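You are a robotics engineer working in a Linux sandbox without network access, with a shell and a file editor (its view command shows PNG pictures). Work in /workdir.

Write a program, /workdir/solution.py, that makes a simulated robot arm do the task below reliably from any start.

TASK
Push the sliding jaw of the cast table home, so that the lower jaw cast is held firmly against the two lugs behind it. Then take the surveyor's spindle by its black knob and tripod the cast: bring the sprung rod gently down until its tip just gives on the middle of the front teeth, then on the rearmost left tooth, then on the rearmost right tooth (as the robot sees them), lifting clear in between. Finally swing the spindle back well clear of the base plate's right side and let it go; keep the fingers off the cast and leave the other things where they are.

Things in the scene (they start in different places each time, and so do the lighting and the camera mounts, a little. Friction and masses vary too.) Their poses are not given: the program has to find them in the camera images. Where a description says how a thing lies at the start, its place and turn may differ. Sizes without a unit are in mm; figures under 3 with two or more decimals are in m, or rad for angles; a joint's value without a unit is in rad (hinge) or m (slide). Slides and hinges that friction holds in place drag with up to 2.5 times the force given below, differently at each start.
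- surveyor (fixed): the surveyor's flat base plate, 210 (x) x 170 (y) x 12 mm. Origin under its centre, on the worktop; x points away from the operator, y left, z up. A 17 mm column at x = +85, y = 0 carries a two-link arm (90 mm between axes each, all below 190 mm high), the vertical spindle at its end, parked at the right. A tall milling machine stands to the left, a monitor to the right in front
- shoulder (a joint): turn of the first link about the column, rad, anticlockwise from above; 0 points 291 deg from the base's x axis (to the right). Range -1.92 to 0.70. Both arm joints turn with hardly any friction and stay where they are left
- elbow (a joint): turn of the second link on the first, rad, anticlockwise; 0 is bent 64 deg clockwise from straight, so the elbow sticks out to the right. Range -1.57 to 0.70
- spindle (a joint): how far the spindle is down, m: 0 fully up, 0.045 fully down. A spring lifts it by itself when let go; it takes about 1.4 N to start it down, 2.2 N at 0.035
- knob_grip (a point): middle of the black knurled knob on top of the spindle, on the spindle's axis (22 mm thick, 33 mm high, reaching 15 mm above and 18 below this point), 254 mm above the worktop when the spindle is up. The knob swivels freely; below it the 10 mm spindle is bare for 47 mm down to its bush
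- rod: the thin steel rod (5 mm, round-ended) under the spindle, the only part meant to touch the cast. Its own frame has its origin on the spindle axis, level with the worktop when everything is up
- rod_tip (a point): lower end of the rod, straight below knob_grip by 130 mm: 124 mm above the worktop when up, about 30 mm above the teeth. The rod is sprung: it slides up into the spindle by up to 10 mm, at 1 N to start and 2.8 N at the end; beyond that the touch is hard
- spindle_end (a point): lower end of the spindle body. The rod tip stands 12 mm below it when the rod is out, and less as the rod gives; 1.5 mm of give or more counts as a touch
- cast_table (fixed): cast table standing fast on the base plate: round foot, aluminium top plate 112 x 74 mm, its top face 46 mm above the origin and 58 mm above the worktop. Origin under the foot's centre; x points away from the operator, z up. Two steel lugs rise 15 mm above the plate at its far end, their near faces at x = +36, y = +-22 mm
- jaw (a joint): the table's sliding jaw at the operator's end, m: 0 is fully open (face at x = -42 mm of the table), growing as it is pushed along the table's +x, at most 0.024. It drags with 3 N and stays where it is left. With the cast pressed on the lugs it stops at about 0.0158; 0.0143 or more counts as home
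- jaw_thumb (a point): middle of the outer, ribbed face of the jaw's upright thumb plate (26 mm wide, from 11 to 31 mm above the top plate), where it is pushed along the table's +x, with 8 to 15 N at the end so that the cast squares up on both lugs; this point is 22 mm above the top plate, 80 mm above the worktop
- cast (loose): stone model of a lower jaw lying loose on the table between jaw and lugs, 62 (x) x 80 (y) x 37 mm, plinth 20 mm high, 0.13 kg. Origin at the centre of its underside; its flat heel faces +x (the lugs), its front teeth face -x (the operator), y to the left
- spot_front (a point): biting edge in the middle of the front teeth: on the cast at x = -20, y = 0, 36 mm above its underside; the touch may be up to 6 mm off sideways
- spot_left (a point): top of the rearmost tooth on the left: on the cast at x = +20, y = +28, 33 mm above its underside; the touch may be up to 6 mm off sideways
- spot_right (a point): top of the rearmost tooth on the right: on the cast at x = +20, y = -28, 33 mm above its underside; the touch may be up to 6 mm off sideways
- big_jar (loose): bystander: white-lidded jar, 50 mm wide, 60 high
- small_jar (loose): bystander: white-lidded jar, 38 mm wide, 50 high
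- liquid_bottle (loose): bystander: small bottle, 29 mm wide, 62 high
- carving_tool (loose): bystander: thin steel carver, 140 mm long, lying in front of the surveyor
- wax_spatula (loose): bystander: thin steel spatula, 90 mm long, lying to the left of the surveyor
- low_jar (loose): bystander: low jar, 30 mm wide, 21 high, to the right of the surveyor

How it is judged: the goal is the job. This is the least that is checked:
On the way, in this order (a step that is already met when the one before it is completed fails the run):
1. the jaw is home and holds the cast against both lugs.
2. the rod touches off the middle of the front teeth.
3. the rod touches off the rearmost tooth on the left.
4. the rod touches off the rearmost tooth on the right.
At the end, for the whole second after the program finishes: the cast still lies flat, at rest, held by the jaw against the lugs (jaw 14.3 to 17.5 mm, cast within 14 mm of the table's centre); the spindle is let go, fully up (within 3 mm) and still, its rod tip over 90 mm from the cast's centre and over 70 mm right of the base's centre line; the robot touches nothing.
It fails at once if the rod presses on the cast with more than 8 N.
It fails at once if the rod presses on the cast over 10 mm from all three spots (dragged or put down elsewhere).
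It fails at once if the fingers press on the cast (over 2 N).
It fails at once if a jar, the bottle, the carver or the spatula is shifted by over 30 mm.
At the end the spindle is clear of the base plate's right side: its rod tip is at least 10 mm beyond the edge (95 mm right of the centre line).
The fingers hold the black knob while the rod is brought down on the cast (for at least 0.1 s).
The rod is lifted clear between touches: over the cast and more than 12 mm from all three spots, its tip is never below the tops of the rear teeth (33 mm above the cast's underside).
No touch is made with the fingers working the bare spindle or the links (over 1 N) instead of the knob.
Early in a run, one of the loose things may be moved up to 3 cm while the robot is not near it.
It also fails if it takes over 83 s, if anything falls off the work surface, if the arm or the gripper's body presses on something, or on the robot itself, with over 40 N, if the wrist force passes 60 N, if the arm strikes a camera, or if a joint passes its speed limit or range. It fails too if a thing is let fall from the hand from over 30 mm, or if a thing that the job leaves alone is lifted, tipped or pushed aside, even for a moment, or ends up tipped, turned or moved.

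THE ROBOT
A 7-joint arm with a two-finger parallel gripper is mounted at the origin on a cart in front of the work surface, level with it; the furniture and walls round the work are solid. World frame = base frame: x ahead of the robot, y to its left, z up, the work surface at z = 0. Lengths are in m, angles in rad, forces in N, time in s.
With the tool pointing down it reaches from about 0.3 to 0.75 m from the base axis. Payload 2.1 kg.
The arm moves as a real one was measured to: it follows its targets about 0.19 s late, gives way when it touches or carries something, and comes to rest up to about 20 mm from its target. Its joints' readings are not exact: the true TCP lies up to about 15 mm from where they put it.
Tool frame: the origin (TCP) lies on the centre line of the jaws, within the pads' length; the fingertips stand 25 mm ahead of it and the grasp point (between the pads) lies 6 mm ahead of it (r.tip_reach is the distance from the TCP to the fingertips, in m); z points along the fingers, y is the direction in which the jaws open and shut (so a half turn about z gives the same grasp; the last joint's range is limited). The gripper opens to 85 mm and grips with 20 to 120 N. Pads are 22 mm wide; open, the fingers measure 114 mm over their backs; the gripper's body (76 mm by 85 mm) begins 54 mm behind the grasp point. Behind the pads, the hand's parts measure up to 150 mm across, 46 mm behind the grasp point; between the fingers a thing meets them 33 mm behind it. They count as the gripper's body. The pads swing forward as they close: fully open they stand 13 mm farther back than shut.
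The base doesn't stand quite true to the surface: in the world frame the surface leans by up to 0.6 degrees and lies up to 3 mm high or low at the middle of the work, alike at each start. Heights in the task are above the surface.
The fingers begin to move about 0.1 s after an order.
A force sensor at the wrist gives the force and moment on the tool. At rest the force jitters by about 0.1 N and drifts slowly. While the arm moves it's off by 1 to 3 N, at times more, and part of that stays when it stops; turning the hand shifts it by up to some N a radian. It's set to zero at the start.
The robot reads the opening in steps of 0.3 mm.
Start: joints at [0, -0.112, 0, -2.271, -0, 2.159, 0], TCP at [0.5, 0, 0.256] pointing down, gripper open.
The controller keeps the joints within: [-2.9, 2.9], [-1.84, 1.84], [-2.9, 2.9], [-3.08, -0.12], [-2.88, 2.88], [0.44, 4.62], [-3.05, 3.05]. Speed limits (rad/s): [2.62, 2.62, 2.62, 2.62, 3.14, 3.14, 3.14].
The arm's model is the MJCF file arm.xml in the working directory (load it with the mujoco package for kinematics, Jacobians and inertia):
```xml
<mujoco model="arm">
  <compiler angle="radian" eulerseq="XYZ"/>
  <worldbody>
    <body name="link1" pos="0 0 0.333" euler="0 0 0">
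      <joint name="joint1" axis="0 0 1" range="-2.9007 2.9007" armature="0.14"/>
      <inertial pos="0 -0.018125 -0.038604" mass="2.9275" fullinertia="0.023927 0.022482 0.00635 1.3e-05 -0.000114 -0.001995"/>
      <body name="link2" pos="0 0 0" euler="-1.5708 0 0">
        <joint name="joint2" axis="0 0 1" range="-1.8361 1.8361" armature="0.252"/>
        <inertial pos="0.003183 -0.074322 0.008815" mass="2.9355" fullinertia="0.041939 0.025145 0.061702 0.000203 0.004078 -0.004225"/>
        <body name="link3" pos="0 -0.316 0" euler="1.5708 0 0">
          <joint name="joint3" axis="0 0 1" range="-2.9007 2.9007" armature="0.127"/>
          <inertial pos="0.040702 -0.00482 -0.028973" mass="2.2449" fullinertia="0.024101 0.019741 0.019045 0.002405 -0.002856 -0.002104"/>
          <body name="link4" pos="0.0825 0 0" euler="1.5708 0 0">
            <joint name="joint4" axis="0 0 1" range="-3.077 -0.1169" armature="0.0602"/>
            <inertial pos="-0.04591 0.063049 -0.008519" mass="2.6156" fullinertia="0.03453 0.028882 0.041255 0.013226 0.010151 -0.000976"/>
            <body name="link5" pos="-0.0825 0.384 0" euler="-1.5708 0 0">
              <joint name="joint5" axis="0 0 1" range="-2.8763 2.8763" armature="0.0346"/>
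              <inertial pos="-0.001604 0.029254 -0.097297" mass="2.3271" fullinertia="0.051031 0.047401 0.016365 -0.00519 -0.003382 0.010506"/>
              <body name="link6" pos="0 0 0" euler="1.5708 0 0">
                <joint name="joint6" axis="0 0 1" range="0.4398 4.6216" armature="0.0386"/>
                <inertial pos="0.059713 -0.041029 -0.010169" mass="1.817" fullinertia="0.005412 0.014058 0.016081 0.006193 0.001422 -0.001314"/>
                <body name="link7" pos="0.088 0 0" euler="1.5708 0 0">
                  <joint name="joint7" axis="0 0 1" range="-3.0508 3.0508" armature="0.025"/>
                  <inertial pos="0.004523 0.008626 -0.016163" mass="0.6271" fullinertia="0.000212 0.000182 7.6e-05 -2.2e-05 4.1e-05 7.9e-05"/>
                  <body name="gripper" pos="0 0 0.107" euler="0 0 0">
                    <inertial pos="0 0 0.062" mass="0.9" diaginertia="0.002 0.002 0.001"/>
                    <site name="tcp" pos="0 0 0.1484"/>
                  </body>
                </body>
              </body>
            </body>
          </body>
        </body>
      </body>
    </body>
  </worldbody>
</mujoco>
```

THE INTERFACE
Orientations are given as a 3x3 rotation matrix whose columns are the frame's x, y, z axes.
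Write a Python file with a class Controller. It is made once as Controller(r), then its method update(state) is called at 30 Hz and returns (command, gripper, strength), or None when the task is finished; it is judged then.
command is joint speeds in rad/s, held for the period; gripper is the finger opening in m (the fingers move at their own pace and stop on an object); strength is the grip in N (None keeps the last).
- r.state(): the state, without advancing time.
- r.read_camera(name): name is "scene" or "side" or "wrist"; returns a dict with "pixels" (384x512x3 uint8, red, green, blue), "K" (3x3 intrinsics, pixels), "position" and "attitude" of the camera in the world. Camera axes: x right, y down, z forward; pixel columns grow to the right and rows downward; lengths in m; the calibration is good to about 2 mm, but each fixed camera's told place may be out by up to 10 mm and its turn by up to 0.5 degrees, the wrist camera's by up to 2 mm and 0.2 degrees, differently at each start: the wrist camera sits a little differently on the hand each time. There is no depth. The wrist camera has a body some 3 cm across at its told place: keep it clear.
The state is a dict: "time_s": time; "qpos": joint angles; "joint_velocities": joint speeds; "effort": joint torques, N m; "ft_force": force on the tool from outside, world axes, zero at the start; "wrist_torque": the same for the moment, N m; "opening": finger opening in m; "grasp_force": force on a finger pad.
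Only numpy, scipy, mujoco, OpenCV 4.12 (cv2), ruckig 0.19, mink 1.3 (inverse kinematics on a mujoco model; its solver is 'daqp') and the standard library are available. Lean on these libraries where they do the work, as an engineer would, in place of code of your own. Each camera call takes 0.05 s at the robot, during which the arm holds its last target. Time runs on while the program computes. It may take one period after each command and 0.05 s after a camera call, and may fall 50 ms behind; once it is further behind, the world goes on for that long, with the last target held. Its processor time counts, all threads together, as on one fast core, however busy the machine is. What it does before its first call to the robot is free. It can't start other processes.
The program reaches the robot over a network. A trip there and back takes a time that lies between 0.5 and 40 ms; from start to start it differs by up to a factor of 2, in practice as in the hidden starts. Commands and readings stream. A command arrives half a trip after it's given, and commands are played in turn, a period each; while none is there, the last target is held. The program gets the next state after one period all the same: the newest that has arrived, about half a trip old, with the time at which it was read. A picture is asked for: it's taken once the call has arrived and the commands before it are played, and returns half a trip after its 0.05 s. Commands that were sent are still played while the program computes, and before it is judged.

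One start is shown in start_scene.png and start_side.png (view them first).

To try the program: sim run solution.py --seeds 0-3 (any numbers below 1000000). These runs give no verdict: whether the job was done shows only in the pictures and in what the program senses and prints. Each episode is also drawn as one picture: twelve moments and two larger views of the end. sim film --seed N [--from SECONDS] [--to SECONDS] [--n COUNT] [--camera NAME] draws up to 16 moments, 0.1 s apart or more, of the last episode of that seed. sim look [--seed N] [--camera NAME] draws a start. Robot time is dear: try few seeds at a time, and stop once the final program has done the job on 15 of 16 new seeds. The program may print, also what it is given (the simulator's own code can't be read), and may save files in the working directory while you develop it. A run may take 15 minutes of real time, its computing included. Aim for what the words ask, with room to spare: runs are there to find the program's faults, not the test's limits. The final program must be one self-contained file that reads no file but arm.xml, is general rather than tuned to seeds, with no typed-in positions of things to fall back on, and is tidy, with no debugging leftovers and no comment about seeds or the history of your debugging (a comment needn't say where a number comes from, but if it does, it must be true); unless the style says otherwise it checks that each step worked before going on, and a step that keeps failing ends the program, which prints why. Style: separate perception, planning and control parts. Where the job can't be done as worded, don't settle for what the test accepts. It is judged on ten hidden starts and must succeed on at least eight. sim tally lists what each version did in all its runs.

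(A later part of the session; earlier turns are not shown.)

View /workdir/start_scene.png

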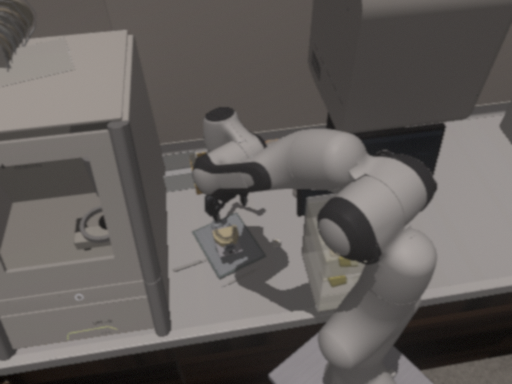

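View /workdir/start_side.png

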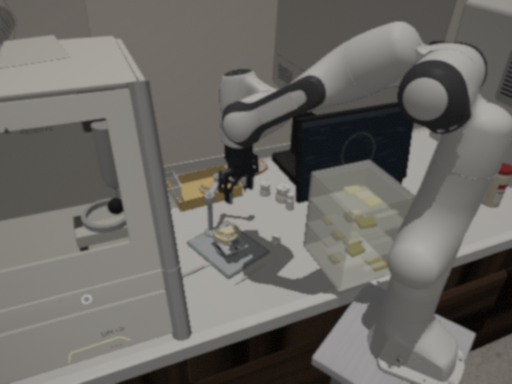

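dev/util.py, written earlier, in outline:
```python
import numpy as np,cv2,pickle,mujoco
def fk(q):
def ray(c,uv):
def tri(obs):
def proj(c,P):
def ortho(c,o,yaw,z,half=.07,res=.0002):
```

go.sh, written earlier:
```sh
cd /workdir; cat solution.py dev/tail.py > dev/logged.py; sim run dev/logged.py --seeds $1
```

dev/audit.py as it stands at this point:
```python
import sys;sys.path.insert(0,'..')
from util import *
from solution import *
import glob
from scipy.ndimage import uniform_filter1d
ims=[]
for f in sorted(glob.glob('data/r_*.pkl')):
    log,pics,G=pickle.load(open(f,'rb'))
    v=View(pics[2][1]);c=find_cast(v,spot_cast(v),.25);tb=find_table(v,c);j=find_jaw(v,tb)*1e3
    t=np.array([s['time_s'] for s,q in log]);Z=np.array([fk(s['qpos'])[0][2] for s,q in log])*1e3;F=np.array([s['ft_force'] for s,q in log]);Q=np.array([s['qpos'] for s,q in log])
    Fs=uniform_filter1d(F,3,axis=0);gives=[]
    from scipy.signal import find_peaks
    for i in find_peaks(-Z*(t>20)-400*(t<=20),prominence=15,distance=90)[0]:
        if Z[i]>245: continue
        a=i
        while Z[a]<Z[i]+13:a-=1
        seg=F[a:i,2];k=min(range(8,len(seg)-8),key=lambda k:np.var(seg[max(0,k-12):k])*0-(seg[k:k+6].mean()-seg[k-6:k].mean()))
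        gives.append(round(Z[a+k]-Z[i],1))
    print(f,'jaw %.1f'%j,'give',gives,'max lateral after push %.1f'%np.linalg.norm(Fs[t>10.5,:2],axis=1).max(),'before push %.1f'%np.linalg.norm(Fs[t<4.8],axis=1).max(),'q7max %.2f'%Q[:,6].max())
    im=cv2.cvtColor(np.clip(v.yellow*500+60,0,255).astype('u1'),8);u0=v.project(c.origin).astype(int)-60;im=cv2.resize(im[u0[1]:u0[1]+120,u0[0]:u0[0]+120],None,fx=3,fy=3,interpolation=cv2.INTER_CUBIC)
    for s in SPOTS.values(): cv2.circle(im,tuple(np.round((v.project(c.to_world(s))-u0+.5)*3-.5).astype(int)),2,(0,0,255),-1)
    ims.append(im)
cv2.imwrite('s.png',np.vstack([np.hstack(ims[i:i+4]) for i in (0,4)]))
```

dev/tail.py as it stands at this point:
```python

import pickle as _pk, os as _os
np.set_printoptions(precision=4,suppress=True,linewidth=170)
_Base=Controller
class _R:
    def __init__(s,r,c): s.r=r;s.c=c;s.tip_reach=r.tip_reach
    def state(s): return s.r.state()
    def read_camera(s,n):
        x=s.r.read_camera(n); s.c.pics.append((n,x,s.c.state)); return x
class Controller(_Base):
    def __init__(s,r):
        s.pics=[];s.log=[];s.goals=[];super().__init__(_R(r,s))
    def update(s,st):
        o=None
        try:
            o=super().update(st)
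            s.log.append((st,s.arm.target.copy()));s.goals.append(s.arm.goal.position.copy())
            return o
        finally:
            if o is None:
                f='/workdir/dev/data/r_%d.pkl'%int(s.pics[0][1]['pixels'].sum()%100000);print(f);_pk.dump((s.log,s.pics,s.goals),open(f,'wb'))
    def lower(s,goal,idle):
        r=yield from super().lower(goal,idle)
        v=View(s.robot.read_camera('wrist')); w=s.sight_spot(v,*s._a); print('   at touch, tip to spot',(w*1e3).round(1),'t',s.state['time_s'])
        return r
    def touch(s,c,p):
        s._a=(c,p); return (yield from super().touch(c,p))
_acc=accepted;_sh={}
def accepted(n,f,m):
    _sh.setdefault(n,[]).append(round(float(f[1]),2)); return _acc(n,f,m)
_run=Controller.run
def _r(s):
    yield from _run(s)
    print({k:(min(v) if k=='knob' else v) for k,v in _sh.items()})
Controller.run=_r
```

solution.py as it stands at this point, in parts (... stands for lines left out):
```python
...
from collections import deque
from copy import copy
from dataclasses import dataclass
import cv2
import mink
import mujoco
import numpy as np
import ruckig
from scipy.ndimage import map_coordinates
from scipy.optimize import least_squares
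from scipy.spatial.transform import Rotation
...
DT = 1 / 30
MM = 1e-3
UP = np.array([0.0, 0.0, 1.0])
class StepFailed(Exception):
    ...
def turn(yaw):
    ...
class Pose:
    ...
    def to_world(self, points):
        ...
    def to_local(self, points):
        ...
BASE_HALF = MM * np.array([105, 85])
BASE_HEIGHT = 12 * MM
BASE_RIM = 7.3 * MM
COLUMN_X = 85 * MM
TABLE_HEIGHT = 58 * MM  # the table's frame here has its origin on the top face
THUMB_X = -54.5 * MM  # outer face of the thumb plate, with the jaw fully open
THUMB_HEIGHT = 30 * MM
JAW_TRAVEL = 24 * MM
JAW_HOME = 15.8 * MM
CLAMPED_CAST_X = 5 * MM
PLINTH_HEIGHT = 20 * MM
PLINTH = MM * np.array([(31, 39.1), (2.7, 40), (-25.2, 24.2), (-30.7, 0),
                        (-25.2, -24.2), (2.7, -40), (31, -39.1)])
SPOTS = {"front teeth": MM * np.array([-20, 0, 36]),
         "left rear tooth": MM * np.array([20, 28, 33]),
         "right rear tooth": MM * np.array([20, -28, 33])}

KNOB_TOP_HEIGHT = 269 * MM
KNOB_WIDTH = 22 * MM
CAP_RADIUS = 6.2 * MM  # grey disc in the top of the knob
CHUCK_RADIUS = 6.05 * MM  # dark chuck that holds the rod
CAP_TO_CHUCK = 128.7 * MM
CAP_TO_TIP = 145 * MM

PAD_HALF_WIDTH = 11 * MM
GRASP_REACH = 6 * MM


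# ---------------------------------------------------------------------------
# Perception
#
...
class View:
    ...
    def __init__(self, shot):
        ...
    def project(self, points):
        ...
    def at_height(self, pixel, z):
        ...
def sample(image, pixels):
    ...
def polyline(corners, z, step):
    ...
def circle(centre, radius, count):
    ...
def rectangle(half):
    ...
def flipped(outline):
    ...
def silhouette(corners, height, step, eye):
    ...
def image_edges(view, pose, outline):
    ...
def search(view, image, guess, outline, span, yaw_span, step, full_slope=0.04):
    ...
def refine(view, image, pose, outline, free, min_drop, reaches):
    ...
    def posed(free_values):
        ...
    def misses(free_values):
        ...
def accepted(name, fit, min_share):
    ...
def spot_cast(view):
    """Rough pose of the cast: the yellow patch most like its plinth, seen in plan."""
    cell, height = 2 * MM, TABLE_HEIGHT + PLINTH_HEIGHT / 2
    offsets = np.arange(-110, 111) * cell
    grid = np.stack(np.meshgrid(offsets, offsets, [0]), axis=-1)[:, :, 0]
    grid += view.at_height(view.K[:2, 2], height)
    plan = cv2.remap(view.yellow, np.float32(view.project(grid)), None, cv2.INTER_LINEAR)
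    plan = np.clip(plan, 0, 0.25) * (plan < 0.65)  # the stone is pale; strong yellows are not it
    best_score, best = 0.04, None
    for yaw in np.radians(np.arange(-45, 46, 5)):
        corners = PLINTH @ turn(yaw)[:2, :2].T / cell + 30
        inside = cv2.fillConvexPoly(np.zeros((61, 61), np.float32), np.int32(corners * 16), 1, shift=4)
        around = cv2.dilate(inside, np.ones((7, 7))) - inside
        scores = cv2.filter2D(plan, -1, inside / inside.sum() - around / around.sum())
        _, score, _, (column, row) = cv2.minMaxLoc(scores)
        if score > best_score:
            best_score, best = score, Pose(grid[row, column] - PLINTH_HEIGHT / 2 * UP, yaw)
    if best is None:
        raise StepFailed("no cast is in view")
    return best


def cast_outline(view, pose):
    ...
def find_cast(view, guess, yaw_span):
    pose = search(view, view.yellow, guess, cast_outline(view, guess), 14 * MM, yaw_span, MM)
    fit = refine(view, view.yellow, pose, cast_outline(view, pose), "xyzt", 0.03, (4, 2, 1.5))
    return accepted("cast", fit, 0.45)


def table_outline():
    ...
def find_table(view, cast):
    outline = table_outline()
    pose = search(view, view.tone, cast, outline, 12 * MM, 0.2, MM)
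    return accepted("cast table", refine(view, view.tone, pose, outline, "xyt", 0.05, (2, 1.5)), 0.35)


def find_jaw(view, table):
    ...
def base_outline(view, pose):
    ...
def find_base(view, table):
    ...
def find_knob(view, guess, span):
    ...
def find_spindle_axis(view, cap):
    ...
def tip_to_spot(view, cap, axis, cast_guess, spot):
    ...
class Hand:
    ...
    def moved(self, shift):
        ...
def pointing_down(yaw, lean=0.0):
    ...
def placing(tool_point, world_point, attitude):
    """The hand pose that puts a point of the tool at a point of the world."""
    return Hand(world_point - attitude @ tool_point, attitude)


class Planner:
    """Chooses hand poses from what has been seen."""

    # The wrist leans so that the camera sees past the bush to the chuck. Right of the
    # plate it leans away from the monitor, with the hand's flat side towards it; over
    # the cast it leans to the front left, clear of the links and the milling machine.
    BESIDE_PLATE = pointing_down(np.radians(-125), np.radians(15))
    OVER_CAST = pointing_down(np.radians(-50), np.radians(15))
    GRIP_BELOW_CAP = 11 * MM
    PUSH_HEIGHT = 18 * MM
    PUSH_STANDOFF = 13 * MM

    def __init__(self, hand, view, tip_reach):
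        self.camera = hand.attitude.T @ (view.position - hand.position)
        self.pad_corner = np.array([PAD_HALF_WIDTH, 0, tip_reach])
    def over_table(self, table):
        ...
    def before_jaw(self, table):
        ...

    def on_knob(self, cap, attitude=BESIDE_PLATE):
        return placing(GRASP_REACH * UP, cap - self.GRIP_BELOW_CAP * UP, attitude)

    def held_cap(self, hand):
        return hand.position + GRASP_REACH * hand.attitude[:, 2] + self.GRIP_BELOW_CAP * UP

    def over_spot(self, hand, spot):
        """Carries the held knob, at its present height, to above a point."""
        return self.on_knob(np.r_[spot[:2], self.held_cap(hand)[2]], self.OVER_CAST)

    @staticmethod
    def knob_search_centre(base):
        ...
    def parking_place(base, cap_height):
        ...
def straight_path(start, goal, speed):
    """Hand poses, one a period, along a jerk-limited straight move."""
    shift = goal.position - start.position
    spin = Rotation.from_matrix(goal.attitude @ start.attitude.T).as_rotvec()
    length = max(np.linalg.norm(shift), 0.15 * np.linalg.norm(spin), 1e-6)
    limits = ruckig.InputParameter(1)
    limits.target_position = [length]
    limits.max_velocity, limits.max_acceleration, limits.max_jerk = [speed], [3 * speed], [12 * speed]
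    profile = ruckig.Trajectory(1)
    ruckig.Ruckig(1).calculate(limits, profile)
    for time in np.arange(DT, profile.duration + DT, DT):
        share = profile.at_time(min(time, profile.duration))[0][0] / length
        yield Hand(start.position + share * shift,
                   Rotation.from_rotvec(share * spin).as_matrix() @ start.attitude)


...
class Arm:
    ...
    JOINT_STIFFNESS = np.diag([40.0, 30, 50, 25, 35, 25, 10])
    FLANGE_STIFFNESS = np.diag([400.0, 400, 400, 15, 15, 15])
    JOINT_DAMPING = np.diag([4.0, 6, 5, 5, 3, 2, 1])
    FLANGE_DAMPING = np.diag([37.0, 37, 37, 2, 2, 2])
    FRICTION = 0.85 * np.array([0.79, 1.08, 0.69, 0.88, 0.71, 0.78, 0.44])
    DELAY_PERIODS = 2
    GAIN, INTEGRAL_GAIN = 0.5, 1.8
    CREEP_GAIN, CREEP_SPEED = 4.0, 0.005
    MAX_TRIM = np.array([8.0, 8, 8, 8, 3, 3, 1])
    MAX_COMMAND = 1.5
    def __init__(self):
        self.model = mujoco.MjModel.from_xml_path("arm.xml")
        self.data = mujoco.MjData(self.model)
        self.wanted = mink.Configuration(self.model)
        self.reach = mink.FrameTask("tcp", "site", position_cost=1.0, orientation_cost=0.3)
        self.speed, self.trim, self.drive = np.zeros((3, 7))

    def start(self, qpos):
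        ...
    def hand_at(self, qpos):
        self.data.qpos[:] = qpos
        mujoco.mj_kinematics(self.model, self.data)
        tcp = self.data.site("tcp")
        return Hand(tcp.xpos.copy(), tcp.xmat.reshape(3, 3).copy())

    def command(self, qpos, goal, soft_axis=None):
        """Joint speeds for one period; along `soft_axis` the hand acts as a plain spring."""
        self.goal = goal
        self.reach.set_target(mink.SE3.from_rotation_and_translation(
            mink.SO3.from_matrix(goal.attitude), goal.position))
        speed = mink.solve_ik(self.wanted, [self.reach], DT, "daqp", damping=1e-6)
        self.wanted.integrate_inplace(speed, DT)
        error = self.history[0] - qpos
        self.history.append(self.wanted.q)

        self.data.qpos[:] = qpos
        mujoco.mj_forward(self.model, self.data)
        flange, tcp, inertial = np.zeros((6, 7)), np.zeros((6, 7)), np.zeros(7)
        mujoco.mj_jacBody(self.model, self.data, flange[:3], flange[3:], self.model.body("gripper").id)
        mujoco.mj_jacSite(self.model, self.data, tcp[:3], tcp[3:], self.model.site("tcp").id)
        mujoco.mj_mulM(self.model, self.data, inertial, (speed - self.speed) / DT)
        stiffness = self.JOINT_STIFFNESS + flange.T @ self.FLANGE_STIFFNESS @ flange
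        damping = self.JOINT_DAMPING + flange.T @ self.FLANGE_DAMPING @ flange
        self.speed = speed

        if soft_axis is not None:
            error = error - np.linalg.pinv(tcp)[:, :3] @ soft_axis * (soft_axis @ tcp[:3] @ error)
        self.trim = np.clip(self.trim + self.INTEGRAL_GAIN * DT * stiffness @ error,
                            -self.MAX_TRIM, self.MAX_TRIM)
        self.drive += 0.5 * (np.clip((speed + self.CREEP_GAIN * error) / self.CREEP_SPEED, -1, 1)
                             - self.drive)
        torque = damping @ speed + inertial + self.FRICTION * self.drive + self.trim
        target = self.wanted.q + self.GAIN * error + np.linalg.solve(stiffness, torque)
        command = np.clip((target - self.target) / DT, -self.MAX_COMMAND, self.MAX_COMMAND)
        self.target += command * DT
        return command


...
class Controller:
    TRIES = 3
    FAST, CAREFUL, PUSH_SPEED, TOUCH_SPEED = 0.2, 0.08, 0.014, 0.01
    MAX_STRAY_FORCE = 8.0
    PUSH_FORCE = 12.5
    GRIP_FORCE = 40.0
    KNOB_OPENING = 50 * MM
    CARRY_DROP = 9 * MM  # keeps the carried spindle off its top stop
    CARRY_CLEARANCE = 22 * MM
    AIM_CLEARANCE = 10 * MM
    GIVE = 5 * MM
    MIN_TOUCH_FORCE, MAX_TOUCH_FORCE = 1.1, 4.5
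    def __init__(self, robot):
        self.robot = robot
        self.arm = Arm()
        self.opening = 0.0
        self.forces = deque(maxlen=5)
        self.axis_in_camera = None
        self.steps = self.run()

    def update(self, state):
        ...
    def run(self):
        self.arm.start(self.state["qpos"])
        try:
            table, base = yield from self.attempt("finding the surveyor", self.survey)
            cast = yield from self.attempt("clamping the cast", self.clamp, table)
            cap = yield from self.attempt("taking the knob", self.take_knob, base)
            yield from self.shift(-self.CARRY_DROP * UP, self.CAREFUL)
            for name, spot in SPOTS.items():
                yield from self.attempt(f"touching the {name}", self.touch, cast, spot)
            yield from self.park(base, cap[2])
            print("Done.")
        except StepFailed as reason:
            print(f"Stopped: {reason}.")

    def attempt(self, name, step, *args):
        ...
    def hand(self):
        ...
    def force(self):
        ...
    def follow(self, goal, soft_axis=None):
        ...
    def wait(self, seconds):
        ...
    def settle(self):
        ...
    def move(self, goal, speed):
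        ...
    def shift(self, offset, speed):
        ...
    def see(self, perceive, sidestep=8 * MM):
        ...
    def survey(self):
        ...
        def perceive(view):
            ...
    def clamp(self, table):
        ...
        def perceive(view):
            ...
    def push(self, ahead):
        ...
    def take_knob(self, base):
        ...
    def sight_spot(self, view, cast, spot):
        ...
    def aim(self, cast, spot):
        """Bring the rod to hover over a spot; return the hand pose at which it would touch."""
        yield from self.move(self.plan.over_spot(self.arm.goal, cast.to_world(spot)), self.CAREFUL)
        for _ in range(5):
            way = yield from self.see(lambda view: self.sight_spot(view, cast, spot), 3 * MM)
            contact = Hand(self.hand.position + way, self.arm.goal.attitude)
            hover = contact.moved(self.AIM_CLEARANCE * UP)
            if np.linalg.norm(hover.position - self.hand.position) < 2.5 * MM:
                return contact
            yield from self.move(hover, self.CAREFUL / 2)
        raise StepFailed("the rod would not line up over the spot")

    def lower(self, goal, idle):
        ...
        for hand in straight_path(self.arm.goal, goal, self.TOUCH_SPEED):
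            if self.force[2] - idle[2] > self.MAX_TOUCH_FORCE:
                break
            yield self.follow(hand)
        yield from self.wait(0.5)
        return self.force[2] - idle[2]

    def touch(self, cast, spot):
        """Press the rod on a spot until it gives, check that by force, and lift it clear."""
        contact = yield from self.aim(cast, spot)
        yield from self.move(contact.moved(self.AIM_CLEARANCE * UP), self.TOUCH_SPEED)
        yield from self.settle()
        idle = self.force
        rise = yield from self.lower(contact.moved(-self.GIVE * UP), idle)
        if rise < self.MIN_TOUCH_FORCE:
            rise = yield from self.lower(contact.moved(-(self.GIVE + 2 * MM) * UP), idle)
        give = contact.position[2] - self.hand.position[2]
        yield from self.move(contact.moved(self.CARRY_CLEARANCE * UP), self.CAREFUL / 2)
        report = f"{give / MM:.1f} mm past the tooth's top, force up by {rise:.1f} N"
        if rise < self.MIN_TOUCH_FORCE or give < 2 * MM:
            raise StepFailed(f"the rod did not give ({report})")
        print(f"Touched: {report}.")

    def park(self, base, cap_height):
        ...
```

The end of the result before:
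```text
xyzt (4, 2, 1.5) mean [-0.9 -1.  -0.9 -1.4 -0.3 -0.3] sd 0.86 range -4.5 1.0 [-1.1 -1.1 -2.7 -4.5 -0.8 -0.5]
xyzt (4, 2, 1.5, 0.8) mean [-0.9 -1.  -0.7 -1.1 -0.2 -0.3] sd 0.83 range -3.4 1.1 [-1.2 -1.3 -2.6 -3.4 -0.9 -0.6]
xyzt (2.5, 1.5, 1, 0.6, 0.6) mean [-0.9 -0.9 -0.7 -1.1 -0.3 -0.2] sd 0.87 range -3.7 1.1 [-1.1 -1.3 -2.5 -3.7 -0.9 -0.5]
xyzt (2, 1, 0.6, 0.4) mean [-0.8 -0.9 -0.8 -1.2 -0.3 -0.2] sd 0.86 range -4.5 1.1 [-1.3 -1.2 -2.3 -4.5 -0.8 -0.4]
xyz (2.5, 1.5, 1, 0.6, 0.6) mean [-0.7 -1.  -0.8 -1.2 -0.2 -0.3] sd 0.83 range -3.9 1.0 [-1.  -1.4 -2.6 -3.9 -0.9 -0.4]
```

```bash
cd /workdir; python - <<'E'
s=open('solution.py').read()
def rep(a,b):
    global s
    assert s.count(a)==1,a
    s=s.replace(a,b)
rep('''    # The wrist leans so that the camera sees past the bush to the chuck. Right of the
    # plate it leans away from the monitor, with the hand's flat side towards it; over
    # the cast it leans to the front left, clear of the links and the milling machine.
    BESIDE_PLATE = pointing_down(np.radians(-125), np.radians(15))
    OVER_CAST = pointing_down(np.radians(-50), np.radians(15))
''','''    # The wrist leans so that the camera sees past the bush to the chuck. Right of the
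    # plate it leans away from the monitor, with the hand's flat side towards it; over
    # the cast it leans to the plate's front left, from where the links hide little.
    LEAN = np.radians(15)
    BESIDE_PLATE = pointing_down(np.radians(-125), LEAN)
    TURN_OVER_CAST = np.radians(-32)
''')
rep('''    def over_spot(self, hand, spot):''','''    def over_spot(self, hand, base, spot):''')
rep('''        return self.on_knob(np.r_[spot[:2], self.held_cap(hand)[2]], self.OVER_CAST)
''','''        return self.on_knob(np.r_[spot[:2], self.held_cap(hand)[2]],
                            pointing_down(base.yaw + self.TURN_OVER_CAST, self.LEAN))
''')
rep("self.touch, cast, spot)","self.touch, base, cast, spot)")
rep('''        yield from self.move(self.plan.over_spot(self.arm.goal, cast.to_world(spot)), self.CAREFUL)
''','')
rep('''    def touch(self, cast, spot):
        """Press the rod on a spot until it gives, check that by force, and lift it clear."""
''','''    def touch(self, base, cast, spot):
        """Press the rod on a spot until it gives, check that by force, and lift it clear."""
        above = self.plan.over_spot(self.arm.goal, base, cast.to_world(spot))
        yield from self.move(above, self.CAREFUL)
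''')
rep('''            raise StepFailed(f"the rod did not give''','''            self.axis_in_camera = None
            raise StepFailed(f"the rod did not give''')
rep('''        self.axis_in_camera = None
        self.steps''','''        self.state = self.plan = self.axis_in_camera = None
        self.steps''')
rep("14 * MM, yaw_span, MM)","20 * MM, yaw_span, MM)")
rep('''        inside = cv2.fillConvexPoly(np.zeros((61, 61), np.float32), np.int32(corners * 16), 1, shift=4)
''','''        inside = np.zeros((61, 61), np.float32)
        cv2.fillConvexPoly(inside, np.int32(corners * 16), 1, shift=4)
''')
rep('''    return accepted("cast table", refine(view, view.tone, pose, outline, "xyt", 0.05, (2, 1.5)), 0.35)
''','''    fit = refine(view, view.tone, pose, outline, "xyt", 0.05, (2, 1.5))
    return accepted("cast table", fit, 0.35)
''')
rep('''    limits.max_velocity, limits.max_acceleration, limits.max_jerk = [speed], [3 * speed], [12 * speed]
''','''    limits.max_velocity = [speed]
    limits.max_acceleration = [3 * speed]
    limits.max_jerk = [12 * speed]
''')
rep('''        mujoco.mj_jacBody(self.model, self.data, flange[:3], flange[3:], self.model.body("gripper").id)
        mujoco.mj_jacSite(self.model, self.data, tcp[:3], tcp[3:], self.model.site("tcp").id)
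''','''        mujoco.mj_jacBody(self.model, self.data, flange[:3], flange[3:], self.flange_id)
        mujoco.mj_jacSite(self.model, self.data, tcp[:3], tcp[3:], self.tcp_id)
''')
rep('''        self.wanted = mink''','''        self.flange_id, self.tcp_id = self.model.body("gripper").id, self.model.site("tcp").id
        self.wanted = mink''')
rep('self.data.site("tcp")','self.data.site(self.tcp_id)')
rep("CAP_TO_TIP = 145 * MM\n\nPAD","CAP_TO_TIP = 145 * MM\n\nPAD")
open('solution.py','w').write(s)
E
cd dev; python - <<'E'
import sys;sys.path.insert(0,'..')
from util import *
from solution import *
import solution as S,glob
from scipy.spatial import cKDTree
C=np.array([ 0.4385,-0.2022,0.1367]);back=np.array([.863,-.505,0]);d=np.array([-.505,-.863,0]);M=np.array([C+(z-C[2])*(UP+.125*back)+d*s-back*t for t in (0,.02) for z in np.linspace(.24,.40,40) for s in np.arange(0,.15,.005)])
def box(x,y,z0,z1): return np.array([(a,b,c) for a in np.linspace(-x,x,5) for b in np.linspace(-y,y,9) for c in np.linspace(z0,z1,8)])
def cyl(r,z0,z1): return np.array([(r*np.cos(a),r*np.sin(a),c) for a in np.linspace(0,6.28,24) for c in np.linspace(z0,z1,10)])
H=np.vstack([box(.014,.04,-.02,.025),box(.02,.068,-.07,-.03),cyl(.043,-.15,-.05),cyl(.055,-.25,-.15),box(.015,.015,-.015,.015)+[-.065,0,-.117]]);T=cKDTree(M)
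pl=Planner.__new__(Planner)
for o,y in (((.505,-.036),-15),((.505,-.036),3),((.52,-.056),-15),((.52,-.056),3),((.555,-.105),-15),((.555,-.105),3)):
    b=Pose(np.array([*o,0]),np.radians(y));out=[]
    for k in ((25,-110),(45,-128),(76,-140)):
        h=pl.on_knob(b.to_world(np.r_[k,265]*MM));f=pl.over_spot(h,b,b.to_world([-.045,-.015,0]));r=pl.over_spot(h,b,b.to_world([0,-.045,0]));pk=pl.on_knob(pl.parking_place(b,.265))
        out.append([round(1e3*min(T.query(H@x.attitude.T+x.position)[0].min() for x in list(straight_path(a,c,.3)))) for a,c in ((h,f),(r,pk))])
    print(o,y,out)
for f in sorted(glob.glob('data/r_*.pkl')):
    log,pics,G=pickle.load(open(f,'rb'));v=View(pics[2][1]);c=find_cast(v,spot_cast(v),.25)
    v=View(pics[5][1]);p,R=fk(pics[5][2]['qpos']);cap=find_knob(v,p+R@[0,0,.006]+[0,0,.011],.008);ax=find_spindle_axis(v,cap)
    print(np.degrees(ax[:2]).round(1),(tip_to_spot(v,cap,ax,c,SPOTS['front teeth'])*1e3).round(1),((cap-p-R@[0,0,.006]-[0,0,.011])*1e3).round(1))
E
```

```text
(0.505, -0.036) -15 [[51, 58], [43, 58], [53, 58]]
(0.505, -0.036) 3 [[76, 67], [69, 67], [67, 67]]
(0.52, -0.056) -15 [[45, 47], [45, 47], [47, 47]]
(0.52, -0.056) 3 [[57, 59], [52, 59], [54, 59]]
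(0.555, -0.105) -15 [[34, 38], [26, 38], [29, 38]]
(0.555, -0.105) 3 [[31, 39], [32, 39], [34, 39]]
[-1.7  0.6] [ -2.    1.3 -24.2] [-2.1  2.1  2.1]
[-1.6  0.8] [ -3.1   4.2 -23.5] [-1.4  0.1  0.3]
[-1.4  0.6] [ -3.6   1.9 -23.2] [0.2 1.3 0.3]
[-1.5  0.5] [ -2.6   2.6 -21.8] [-0.4  1.1 -0. ]
[-1.9  0.5] [ -3.6   2.1 -22.1] [-1.1  1.7  0.6]
[-1.9  0.5] [ -3.5   1.8 -21.8] [-1.   2.1  0.8]
[-1.8  0.5] [ -4.3   2.  -22.9] [-0.2  1.1 -0.5]
[-1.7  0.8] [ -3.8   2.9 -23.3] [-0.9  1.7  0.4]
[-1.4  0.3] [ -3.5   1.2 -21.7] [-1.6  0.4  0.4]
[-1.4  0.1] [ -2.4   2.9 -20.7] [-0.8  0.1 -0.3]
[-1.6  0.3] [ -3.2   1.5 -22.4] [-0.3  1.5  0.5]
```

```bash
cd /workdir/dev; sed -i 's/def touch(s,c,p)/def touch(s,b,c,p)/; s/super().touch(c,p)/super().touch(b,c,p)/' tail.py; mkdir -p old; mv data/r_* old/; sh go.sh 41,34 | grep -v drawn; sed -i '/^cv2.imwrite/d; s/seg\[k:k+6\].mean()-seg\[k-6:k\].mean()/(seg[k:k+3].mean()-seg[k-3:k].mean())/' audit.py; python audit.py
```

```text
seed 41: ran (53.98 s, 0.33 s of it while the program computed)
  peaks (forces smoothed over 0.04 s; joint_speed as a share of its limit): {'wrist_N': 13.62, 'joint_speed': 0.44}
  printed:
    Clamped: pushed with 11.6 N, jaw at 15.3 mm, cast 0.9 mm from the lugs and 0.0 deg askew.
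       at touch, tip to spot [-0.1  0.2  3.6] t 28.95
    Touched: 4.2 mm past the tooth's top, force up by 2.1 N.
       at touch, tip to spot [-0.2 -0.4  3.7] t 36.6
    Touched: 3.9 mm past the tooth's top, force up by 2.6 N.
       at touch, tip to spot [-0.4  0.1  3.9] t 44.1833
    Touched: 4.1 mm past the tooth's top, force up by 2.7 N.
    Parked: 46 mm beyond the plate's right edge, -0.8 mm down.
    Done.
    {'cast': [0.98, 1.0, 0.7, 0.67, 0.66, 0.98, 0.89, 0.87, 0.96, 0.93, 0.93], 'cast table': [0.76, 0.78], 'base plate': [0.64], 'knob': 0.96, 'chuck': [1.0]}
    /workdir/dev/data/r_53026.pkl
seed 34: ran (54.77 s, 0.61 s of it while the program computed)
  peaks (forces smoothed over 0.04 s; joint_speed as a share of its limit): {'wrist_N': 13.51, 'joint_speed': 0.43}
  printed:
    Clamped: pushed with 11.9 N, jaw at 16.1 mm, cast 0.2 mm from the lugs and 0.0 deg askew.
       at touch, tip to spot [-0.7  0.5  4.6] t 29.5667
    Touched: 4.1 mm past the tooth's top, force up by 2.7 N.
       at touch, tip to spot [-0.4 -0.4  3.8] t 37.1833
    Touched: 4.2 mm past the tooth's top, force up by 2.3 N.
       at touch, tip to spot [-0.3 -0.3  3.7] t 44.7667
    Touched: 4.2 mm past the tooth's top, force up by 1.9 N.
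    Parked: 44 mm beyond the plate's right edge, -1.0 mm down.
    Done.
    {'cast': [0.98, 0.97, 0.68, 0.65, 0.68, 0.95, 0.88, 0.85, 0.98, 0.97, 0.91], 'cast table': [0.71, 0.76], 'base plate': [0.74], 'knob': 0.98, 'chuck': [1.0]}
    /workdir/dev/data/r_37697.pkl
2 run
data/r_37697.pkl jaw 16.1 give [np.float64(6.4), np.float64(6.1), np.float64(5.2)] max lateral after push 1.5 before push 2.0 q7max 1.92
data/r_53026.pkl jaw 15.3 give [np.float64(6.2), np.float64(6.7), np.float64(5.8)] max lateral after push 1.9 before push 2.2 q7max 2.25
```

```bash
cd /workdir; sim run solution.py --seeds 1000-1007 | tee dev/f1.txt
```

```text
seed 1000: ran (53.09 s, 0.45 s of it while the program computed)
  peaks (forces smoothed over 0.04 s; joint_speed as a share of its limit): {'wrist_N': 14.07, 'joint_speed': 0.44}
  printed:
    Clamped: pushed with 11.9 N, jaw at 16.2 mm, cast 0.1 mm from the lugs and 0.1 deg askew.
    Touched: 4.2 mm past the tooth's top, force up by 2.5 N.
    Touched: 4.2 mm past the tooth's top, force up by 2.1 N.
    Touched: 4.3 mm past the tooth's top, force up by 2.7 N.
    Parked: 46 mm beyond the plate's right edge, -0.4 mm down.
    Done.
seed 1001: ran (53.39 s, 0.32 s of it while the program computed)
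  peaks (forces smoothed over 0.04 s; joint_speed as a share of its limit): {'wrist_N': 13.4, 'joint_speed': 0.44}
  printed:
    Clamped: pushed with 11.7 N, jaw at 15.8 mm, cast 0.2 mm from the lugs and -0.0 deg askew.
    Touched: 4.2 mm past the tooth's top, force up by 2.9 N.
    Touched: 4.2 mm past the tooth's top, force up by 2.5 N.
    Touched: 4.3 mm past the tooth's top, force up by 1.9 N.
    Parked: 46 mm beyond the plate's right edge, -1.5 mm down.
    Done.
seed 1002: ran (52.75 s, 0.31 s of it while the program computed)
  peaks (forces smoothed over 0.04 s; joint_speed as a share of its limit): {'wrist_N': 13.43, 'joint_speed': 0.43}
  printed:
    Clamped: pushed with 11.6 N, jaw at 15.2 mm, cast 1.1 mm from the lugs and 0.4 deg askew.
    Touched: 4.2 mm past the tooth's top, force up by 2.5 N.
    Touched: 4.1 mm past the tooth's top, force up by 2.3 N.
    Touched: 4.2 mm past the tooth's top, force up by 2.3 N.
    Parked: 45 mm beyond the plate's right edge, -1.3 mm down.
    Done.
seed 1003: ran (53.97 s, 0.39 s of it while the program computed)
  peaks (forces smoothed over 0.04 s; joint_speed as a share of its limit): {'wrist_N': 13.34, 'joint_speed': 0.43}
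  printed:
    Clamped: pushed with 12.0 N, jaw at 15.8 mm, cast 0.1 mm from the lugs and 0.2 deg askew.
    Touched: 4.2 mm past the tooth's top, force up by 2.2 N.
    Touched: 4.2 mm past the tooth's top, force up by 2.4 N.
    Touched: 4.3 mm past the tooth's top, force up by 2.5 N.
    Parked: 46 mm beyond the plate's right edge, -0.7 mm down.
    Done.
seed 1004: ran (54.3 s, 0.33 s of it while the program computed)
  peaks (forces smoothed over 0.04 s; joint_speed as a share of its limit): {'wrist_N': 13.52, 'joint_speed': 0.43}
  printed:
    Clamped: pushed with 12.0 N, jaw at 16.2 mm, cast 0.1 mm from the lugs and 0.1 deg askew.
    Touched: 4.2 mm past the tooth's top, force up by 2.2 N.
    Touched: 4.2 mm past the tooth's top, force up by 1.9 N.
    Touched: 4.2 mm past the tooth's top, force up by 2.2 N.
    Parked: 45 mm beyond the plate's right edge, -0.9 mm down.
    Done.
seed 1005: ran (54.24 s, 0.37 s of it while the program computed)
  peaks (forces smoothed over 0.04 s; joint_speed as a share of its limit): {'wrist_N': 12.74, 'joint_speed': 0.43}
  printed:
    Clamped: pushed with 11.5 N, jaw at 16.4 mm, cast 0.2 mm from the lugs and 0.1 deg askew.
    Touched: 4.2 mm past the tooth's top, force up by 2.7 N.
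    Touched: 4.1 mm past the tooth's top, force up by 2.3 N.
    Touched: 4.1 mm past the tooth's top, force up by 2.3 N.
    Parked: 46 mm beyond the plate's right edge, -0.1 mm down.
    Done.
seed 1006: ran (52.86 s, 0.35 s of it while the program computed)
  peaks (forces smoothed over 0.04 s; joint_speed as a share of its limit): {'wrist_N': 12.96, 'joint_speed': 0.43}
  printed:
    Clamped: pushed with 11.4 N, jaw at 16.2 mm, cast 0.1 mm from the lugs and 0.1 deg askew.
    Touched: 4.3 mm past the tooth's top, force up by 1.9 N.
    Touched: 4.2 mm past the tooth's top, force up by 2.0 N.
    Touched: 4.0 mm past the tooth's top, force up by 2.3 N.
    Parked: 45 mm beyond the plate's right edge, -0.5 mm down.
    Done.
seed 1007: ran (53.23 s, 0.38 s of it while the program computed)
  peaks (forces smoothed over 0.04 s; joint_speed as a share of its limit): {'wrist_N': 13.69, 'joint_speed': 0.43}
  printed:
    Clamped: pushed with 11.6 N, jaw at 16.3 mm, cast 0.1 mm from the lugs and 0.2 deg askew.
    Touched: 4.3 mm past the tooth's top, force up by 1.9 N.
    Touched: 4.2 mm past the tooth's top, force up by 1.8 N.
    Touched: 4.2 mm past the tooth's top, force up by 2.2 N.
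    Parked: 46 mm beyond the plate's right edge, -1.0 mm down.
    Done.
seed 1000 drawn, picture: /workdir/pics/film_26_1000.png
seed 1001 drawn, picture: /workdir/pics/film_26_1001.png
seed 1002 drawn, picture: /workdir/pics/film_26_1002.png
seed 1003 drawn, picture: /workdir/pics/film_26_1003.png
seed 1004 drawn, picture: /workdir/pics/film_26_1004.png
seed 1005 drawn, picture: /workdir/pics/film_26_1005.png
seed 1006 drawn, picture: /workdir/pics/film_26_1006.png
seed 1007 drawn, picture: /workdir/pics/film_26_1007.png
8 run
```

```bash
cd /workdir; sim run solution.py --seeds 1008-1015 | tee dev/f2.txt | grep -v drawn; python - <<'E'
import cv2,glob,numpy as np
fs=sorted(glob.glob('pics/film_*_10[01]?.png'),key=lambda f:f[-8:]);ims=[cv2.imread(f)[675:] for f in fs]
ims=[np.hstack([cv2.resize(i[:,:600],(240,180)),cv2.resize(i[160:340,760:1000],(240,180))]) for i in ims]
cv2.imwrite('dev/s.png',np.vstack([np.hstack(ims[i:i+4]) for i in range(0,16,4)]))
E
sim tally | tail -8
```

View /workdir/dev/s.png

View /workdir/pics/film_26_1002.png

```text
seed 1008: ran (54.24 s, 0.4 s of it while the program computed)
  peaks (forces smoothed over 0.04 s; joint_speed as a share of its limit): {'wrist_N': 13.88, 'joint_speed': 0.44}
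  printed:
    Clamped: pushed with 11.8 N, jaw at 15.9 mm, cast 0.3 mm from the lugs and 0.3 deg askew.
    Touched: 4.2 mm past the tooth's top, force up by 2.0 N.
    Touched: 4.2 mm past the tooth's top, force up by 2.1 N.
    Touched: 4.2 mm past the tooth's top, force up by 2.4 N.
    Parked: 46 mm beyond the plate's right edge, -1.0 mm down.
    Done.
seed 1009: ran (53.05 s, 0.38 s of it while the program computed)
  peaks (forces smoothed over 0.04 s; joint_speed as a share of its limit): {'wrist_N': 14.02, 'joint_speed': 0.43}
  printed:
    Clamped: pushed with 11.7 N, jaw at 15.4 mm, cast 0.8 mm from the lugs and -0.3 deg askew.
    Touched: 4.2 mm past the tooth's top, force up by 1.7 N.
    Touched: 4.1 mm past the tooth's top, force up by 1.9 N.
    Touched: 4.1 mm past the tooth's top, force up by 2.2 N.
    Parked: 44 mm beyond the plate's right edge, -1.4 mm down.
    Done.
seed 1010: ran (55.13 s, 0.32 s of it while the program computed)
  peaks (forces smoothed over 0.04 s; joint_speed as a share of its limit): {'wrist_N': 12.54, 'joint_speed': 0.43}
  printed:
    Clamped: pushed with 11.3 N, jaw at 15.9 mm, cast 0.1 mm from the lugs and 0.0 deg askew.
    Touched: 4.2 mm past the tooth's top, force up by 1.8 N.
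    Touched: 4.0 mm past the tooth's top, force up by 2.5 N.
    Touched: 4.2 mm past the tooth's top, force up by 2.2 N.
    Parked: 46 mm beyond the plate's right edge, -0.3 mm down.
    Done.
seed 1011: ran (34.01 s, 0.35 s of it while the program computed)
  peaks (forces smoothed over 0.04 s; joint_speed as a share of its limit): {'wrist_N': 12.52, 'joint_speed': 0.43}
  printed:
    Clamped: pushed with 11.3 N, jaw at 15.9 mm, cast -0.0 mm from the lugs and 0.4 deg askew.
    Trouble taking the knob: the fingers closed to 0 mm.
    Looking again: the knob is not seen clearly (0% of its outline fits).
    Looking again: the knob is not seen clearly (6% of its outline fits).
    Trouble taking the knob: the knob is not seen clearly (17% of its outline fits).
    Looking again: the knob is not seen clearly (0% of its outline fits).
    Looking again: the knob is not seen clearly (6% of its outline fits).
    Trouble taking the knob: the knob is not seen clearly (19% of its outline fits).
    Stopped: taking the knob failed 3 times.
seed 1012: ran (53.81 s, 0.4 s of it while the program computed)
  peaks (forces smoothed over 0.04 s; joint_speed as a share of its limit): {'wrist_N': 13.86, 'joint_speed': 0.44}
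  printed:
    Clamped: pushed with 11.7 N, jaw at 16.1 mm, cast 0.1 mm from the lugs and 0.1 deg askew.
    Touched: 4.1 mm past the tooth's top, force up by 1.8 N.
    Touched: 4.2 mm past the tooth's top, force up by 2.3 N.
    Touched: 4.2 mm past the tooth's top, force up by 2.1 N.
    Parked: 44 mm beyond the plate's right edge, -0.8 mm down.
    Done.
seed 1013: ran (53.67 s, 0.29 s of it while the program computed)
  peaks (forces smoothed over 0.04 s; joint_speed as a share of its limit): {'wrist_N': 13.93, 'joint_speed': 0.43}
  printed:
    Clamped: pushed with 11.8 N, jaw at 15.5 mm, cast 0.6 mm from the lugs and 0.2 deg askew.
    Touched: 4.2 mm past the tooth's top, force up by 2.3 N.
    Touched: 4.2 mm past the tooth's top, force up by 2.3 N.
    Touched: 4.2 mm past the tooth's top, force up by 2.4 N.
    Parked: 46 mm beyond the plate's right edge, -0.3 mm down.
    Done.
seed 1014: ran (54.41 s, 0.2 s of it while the program computed)
  peaks (forces smoothed over 0.04 s; joint_speed as a share of its limit): {'wrist_N': 13.48, 'joint_speed': 0.44}
  printed:
    Clamped: pushed with 11.8 N, jaw at 15.7 mm, cast 0.5 mm from the lugs and -0.0 deg askew.
    Touched: 4.2 mm past the tooth's top, force up by 2.1 N.
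    Touched: 4.2 mm past the tooth's top, force up by 2.1 N.
    Touched: 4.2 mm past the tooth's top, force up by 2.4 N.
    Parked: 46 mm beyond the plate's right edge, -1.5 mm down.
    Done.
seed 1015: ran (53.18 s, 0.34 s of it while the program computed)
  peaks (forces smoothed over 0.04 s; joint_speed as a share of its limit): {'wrist_N': 13.27, 'joint_speed': 0.44}
  printed:
    Clamped: pushed with 11.7 N, jaw at 15.4 mm, cast 0.7 mm from the lugs and 0.3 deg askew.
    Touched: 4.3 mm past the tooth's top, force up by 2.4 N.
    Touched: 4.2 mm past the tooth's top, force up by 2.4 N.
    Touched: 4.3 mm past the tooth's top, force up by 2.1 N.
    Parked: 47 mm beyond the plate's right edge, -0.1 mm down.
    Done.
8 run
version 1, dev/probe1.py: 1 runs, on seeds 0; peak wrist force 1 N, highest fall 0 mm, largest shift of a thing to be left alone 0 mm
version 2, dev/logged.py: 1 runs, on seeds 0; peak wrist force 14 N, highest fall 0 mm, largest shift of a thing to be left alone 0 mm
version 3, dev/logged.py: 4 runs, on seeds 0-3; peak wrist force 14 N, highest fall 0 mm, largest shift of a thing to be left alone 0 mm
version 4, dev/logged.py: 6 runs, on seeds 5-6,23,33,40-41; peak wrist force 25 N, highest fall 0 mm, largest shift of a thing to be left alone 0 mm
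version 5, dev/logged.py: 4 runs, on seeds 8,23,28,41; peak wrist force 14 N, highest fall 0 mm, largest shift of a thing to be left alone 0 mm
version 6, dev/logged.py: 2 runs, on seeds 34,41; peak wrist force 14 N, highest fall 0 mm, largest shift of a thing to be left alone 0 mm
version 7, solution.py as it stands: 16 runs, on seeds 1000-1015; peak wrist force 14 N, highest fall 0 mm, largest shift of a thing to be left alone 0 mm
```

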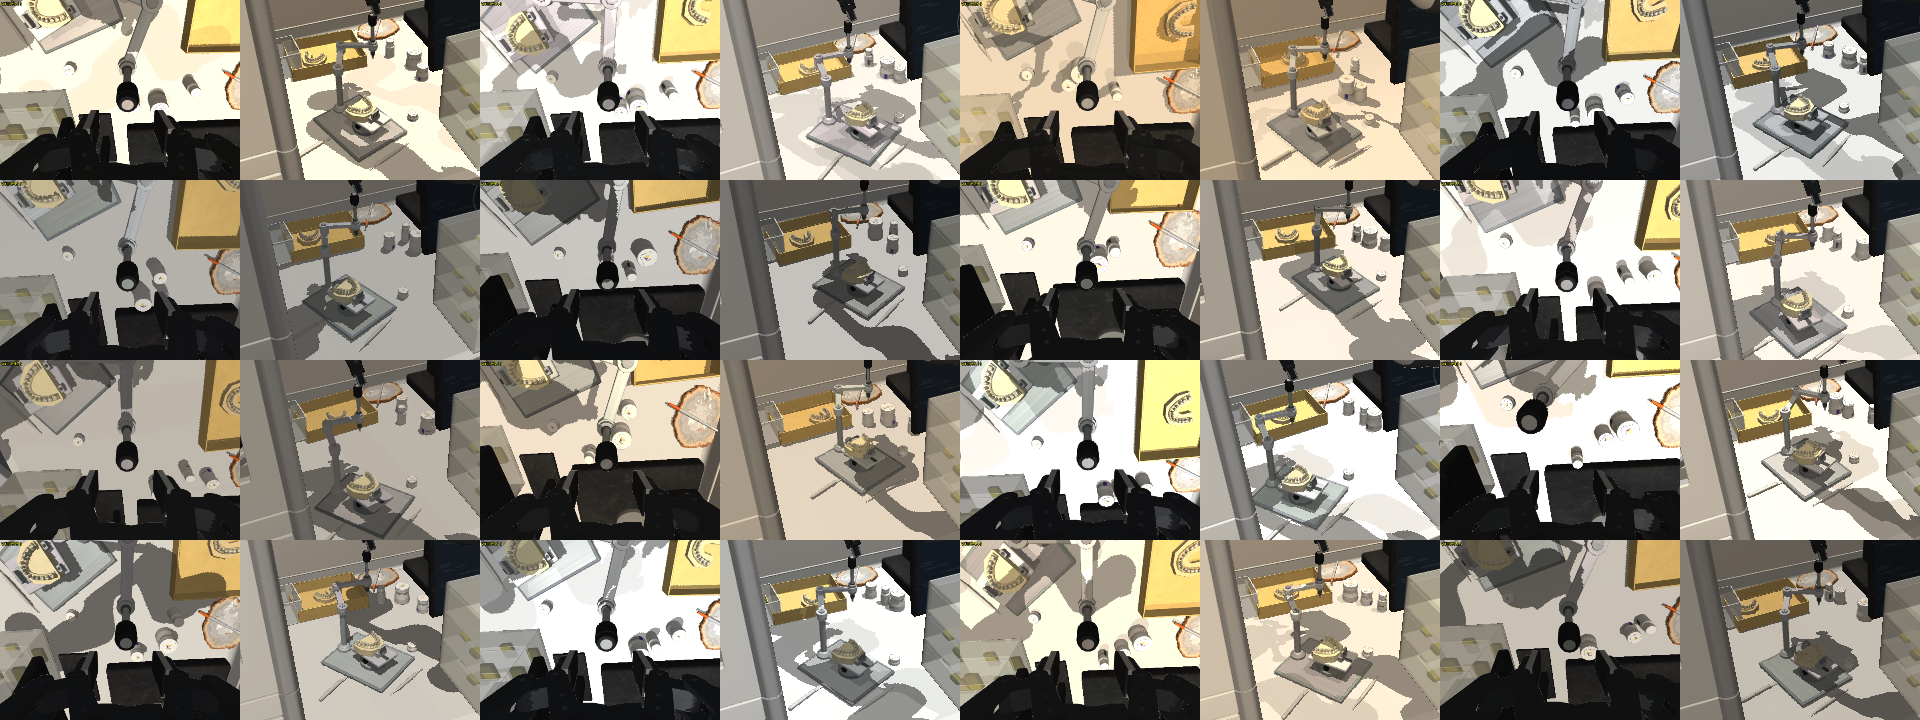

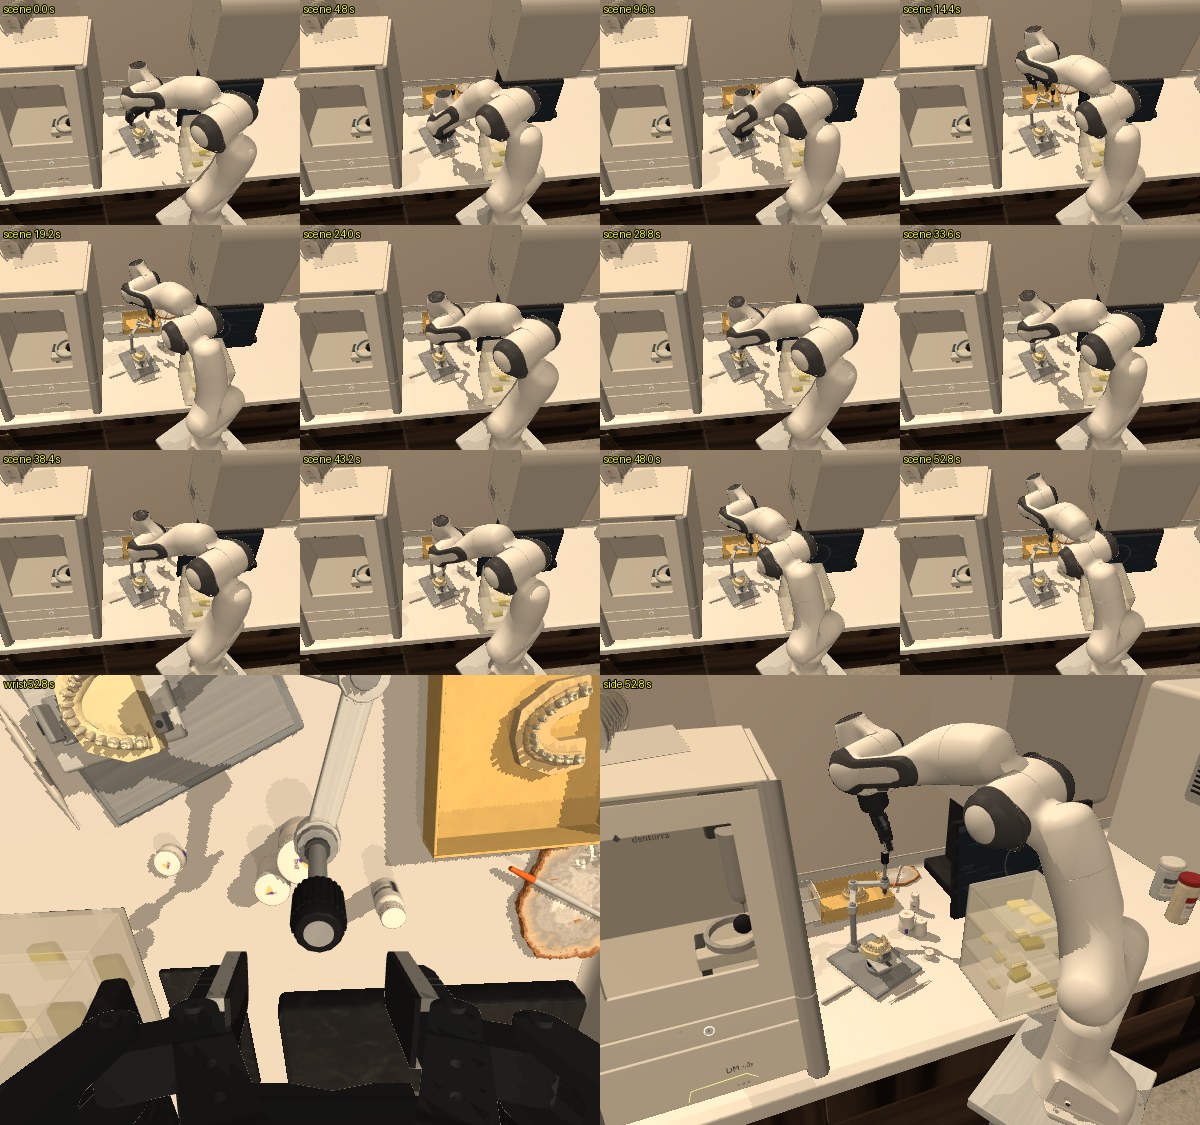

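```bash
cd /workdir; sim film --seed 1011 --from 15.3 --to 20.3 --n 6 --camera wrist; cat dev/f1.txt dev/f2.txt | grep -o "force up by [0-9.]*" | sort -k4 -n | sed -n '1p;$p'; grep -n -i "seed\|debug" solution.py
```

```text
picture: /workdir/pics/part_6_1011.png
force up by 1.7
force up by 2.9
```

View /workdir/pics/part_6_1011.png

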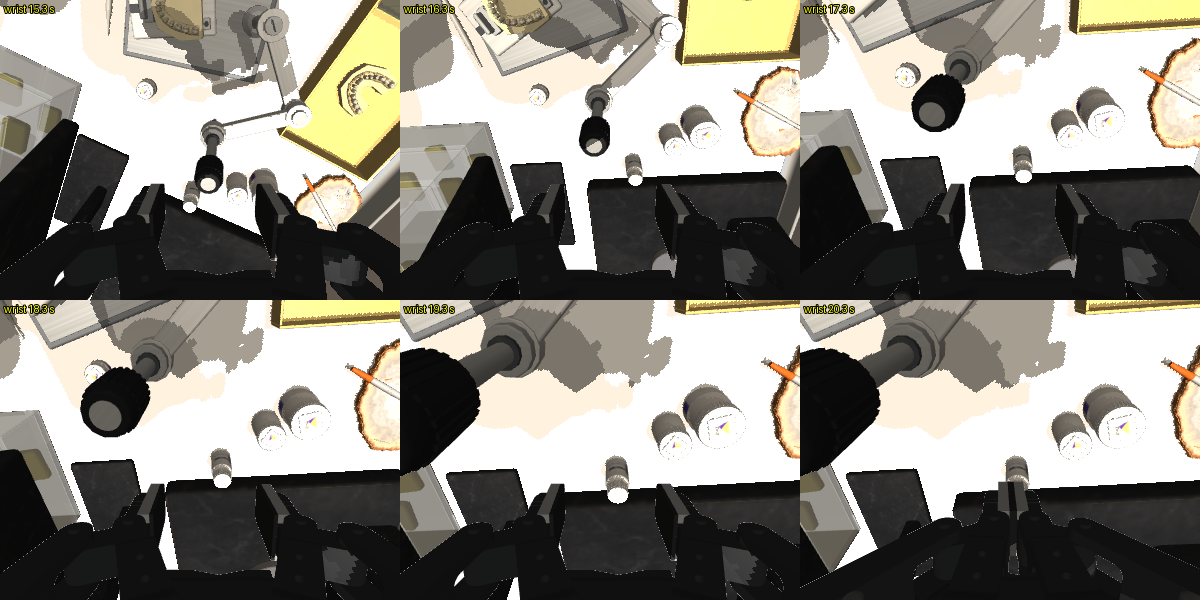

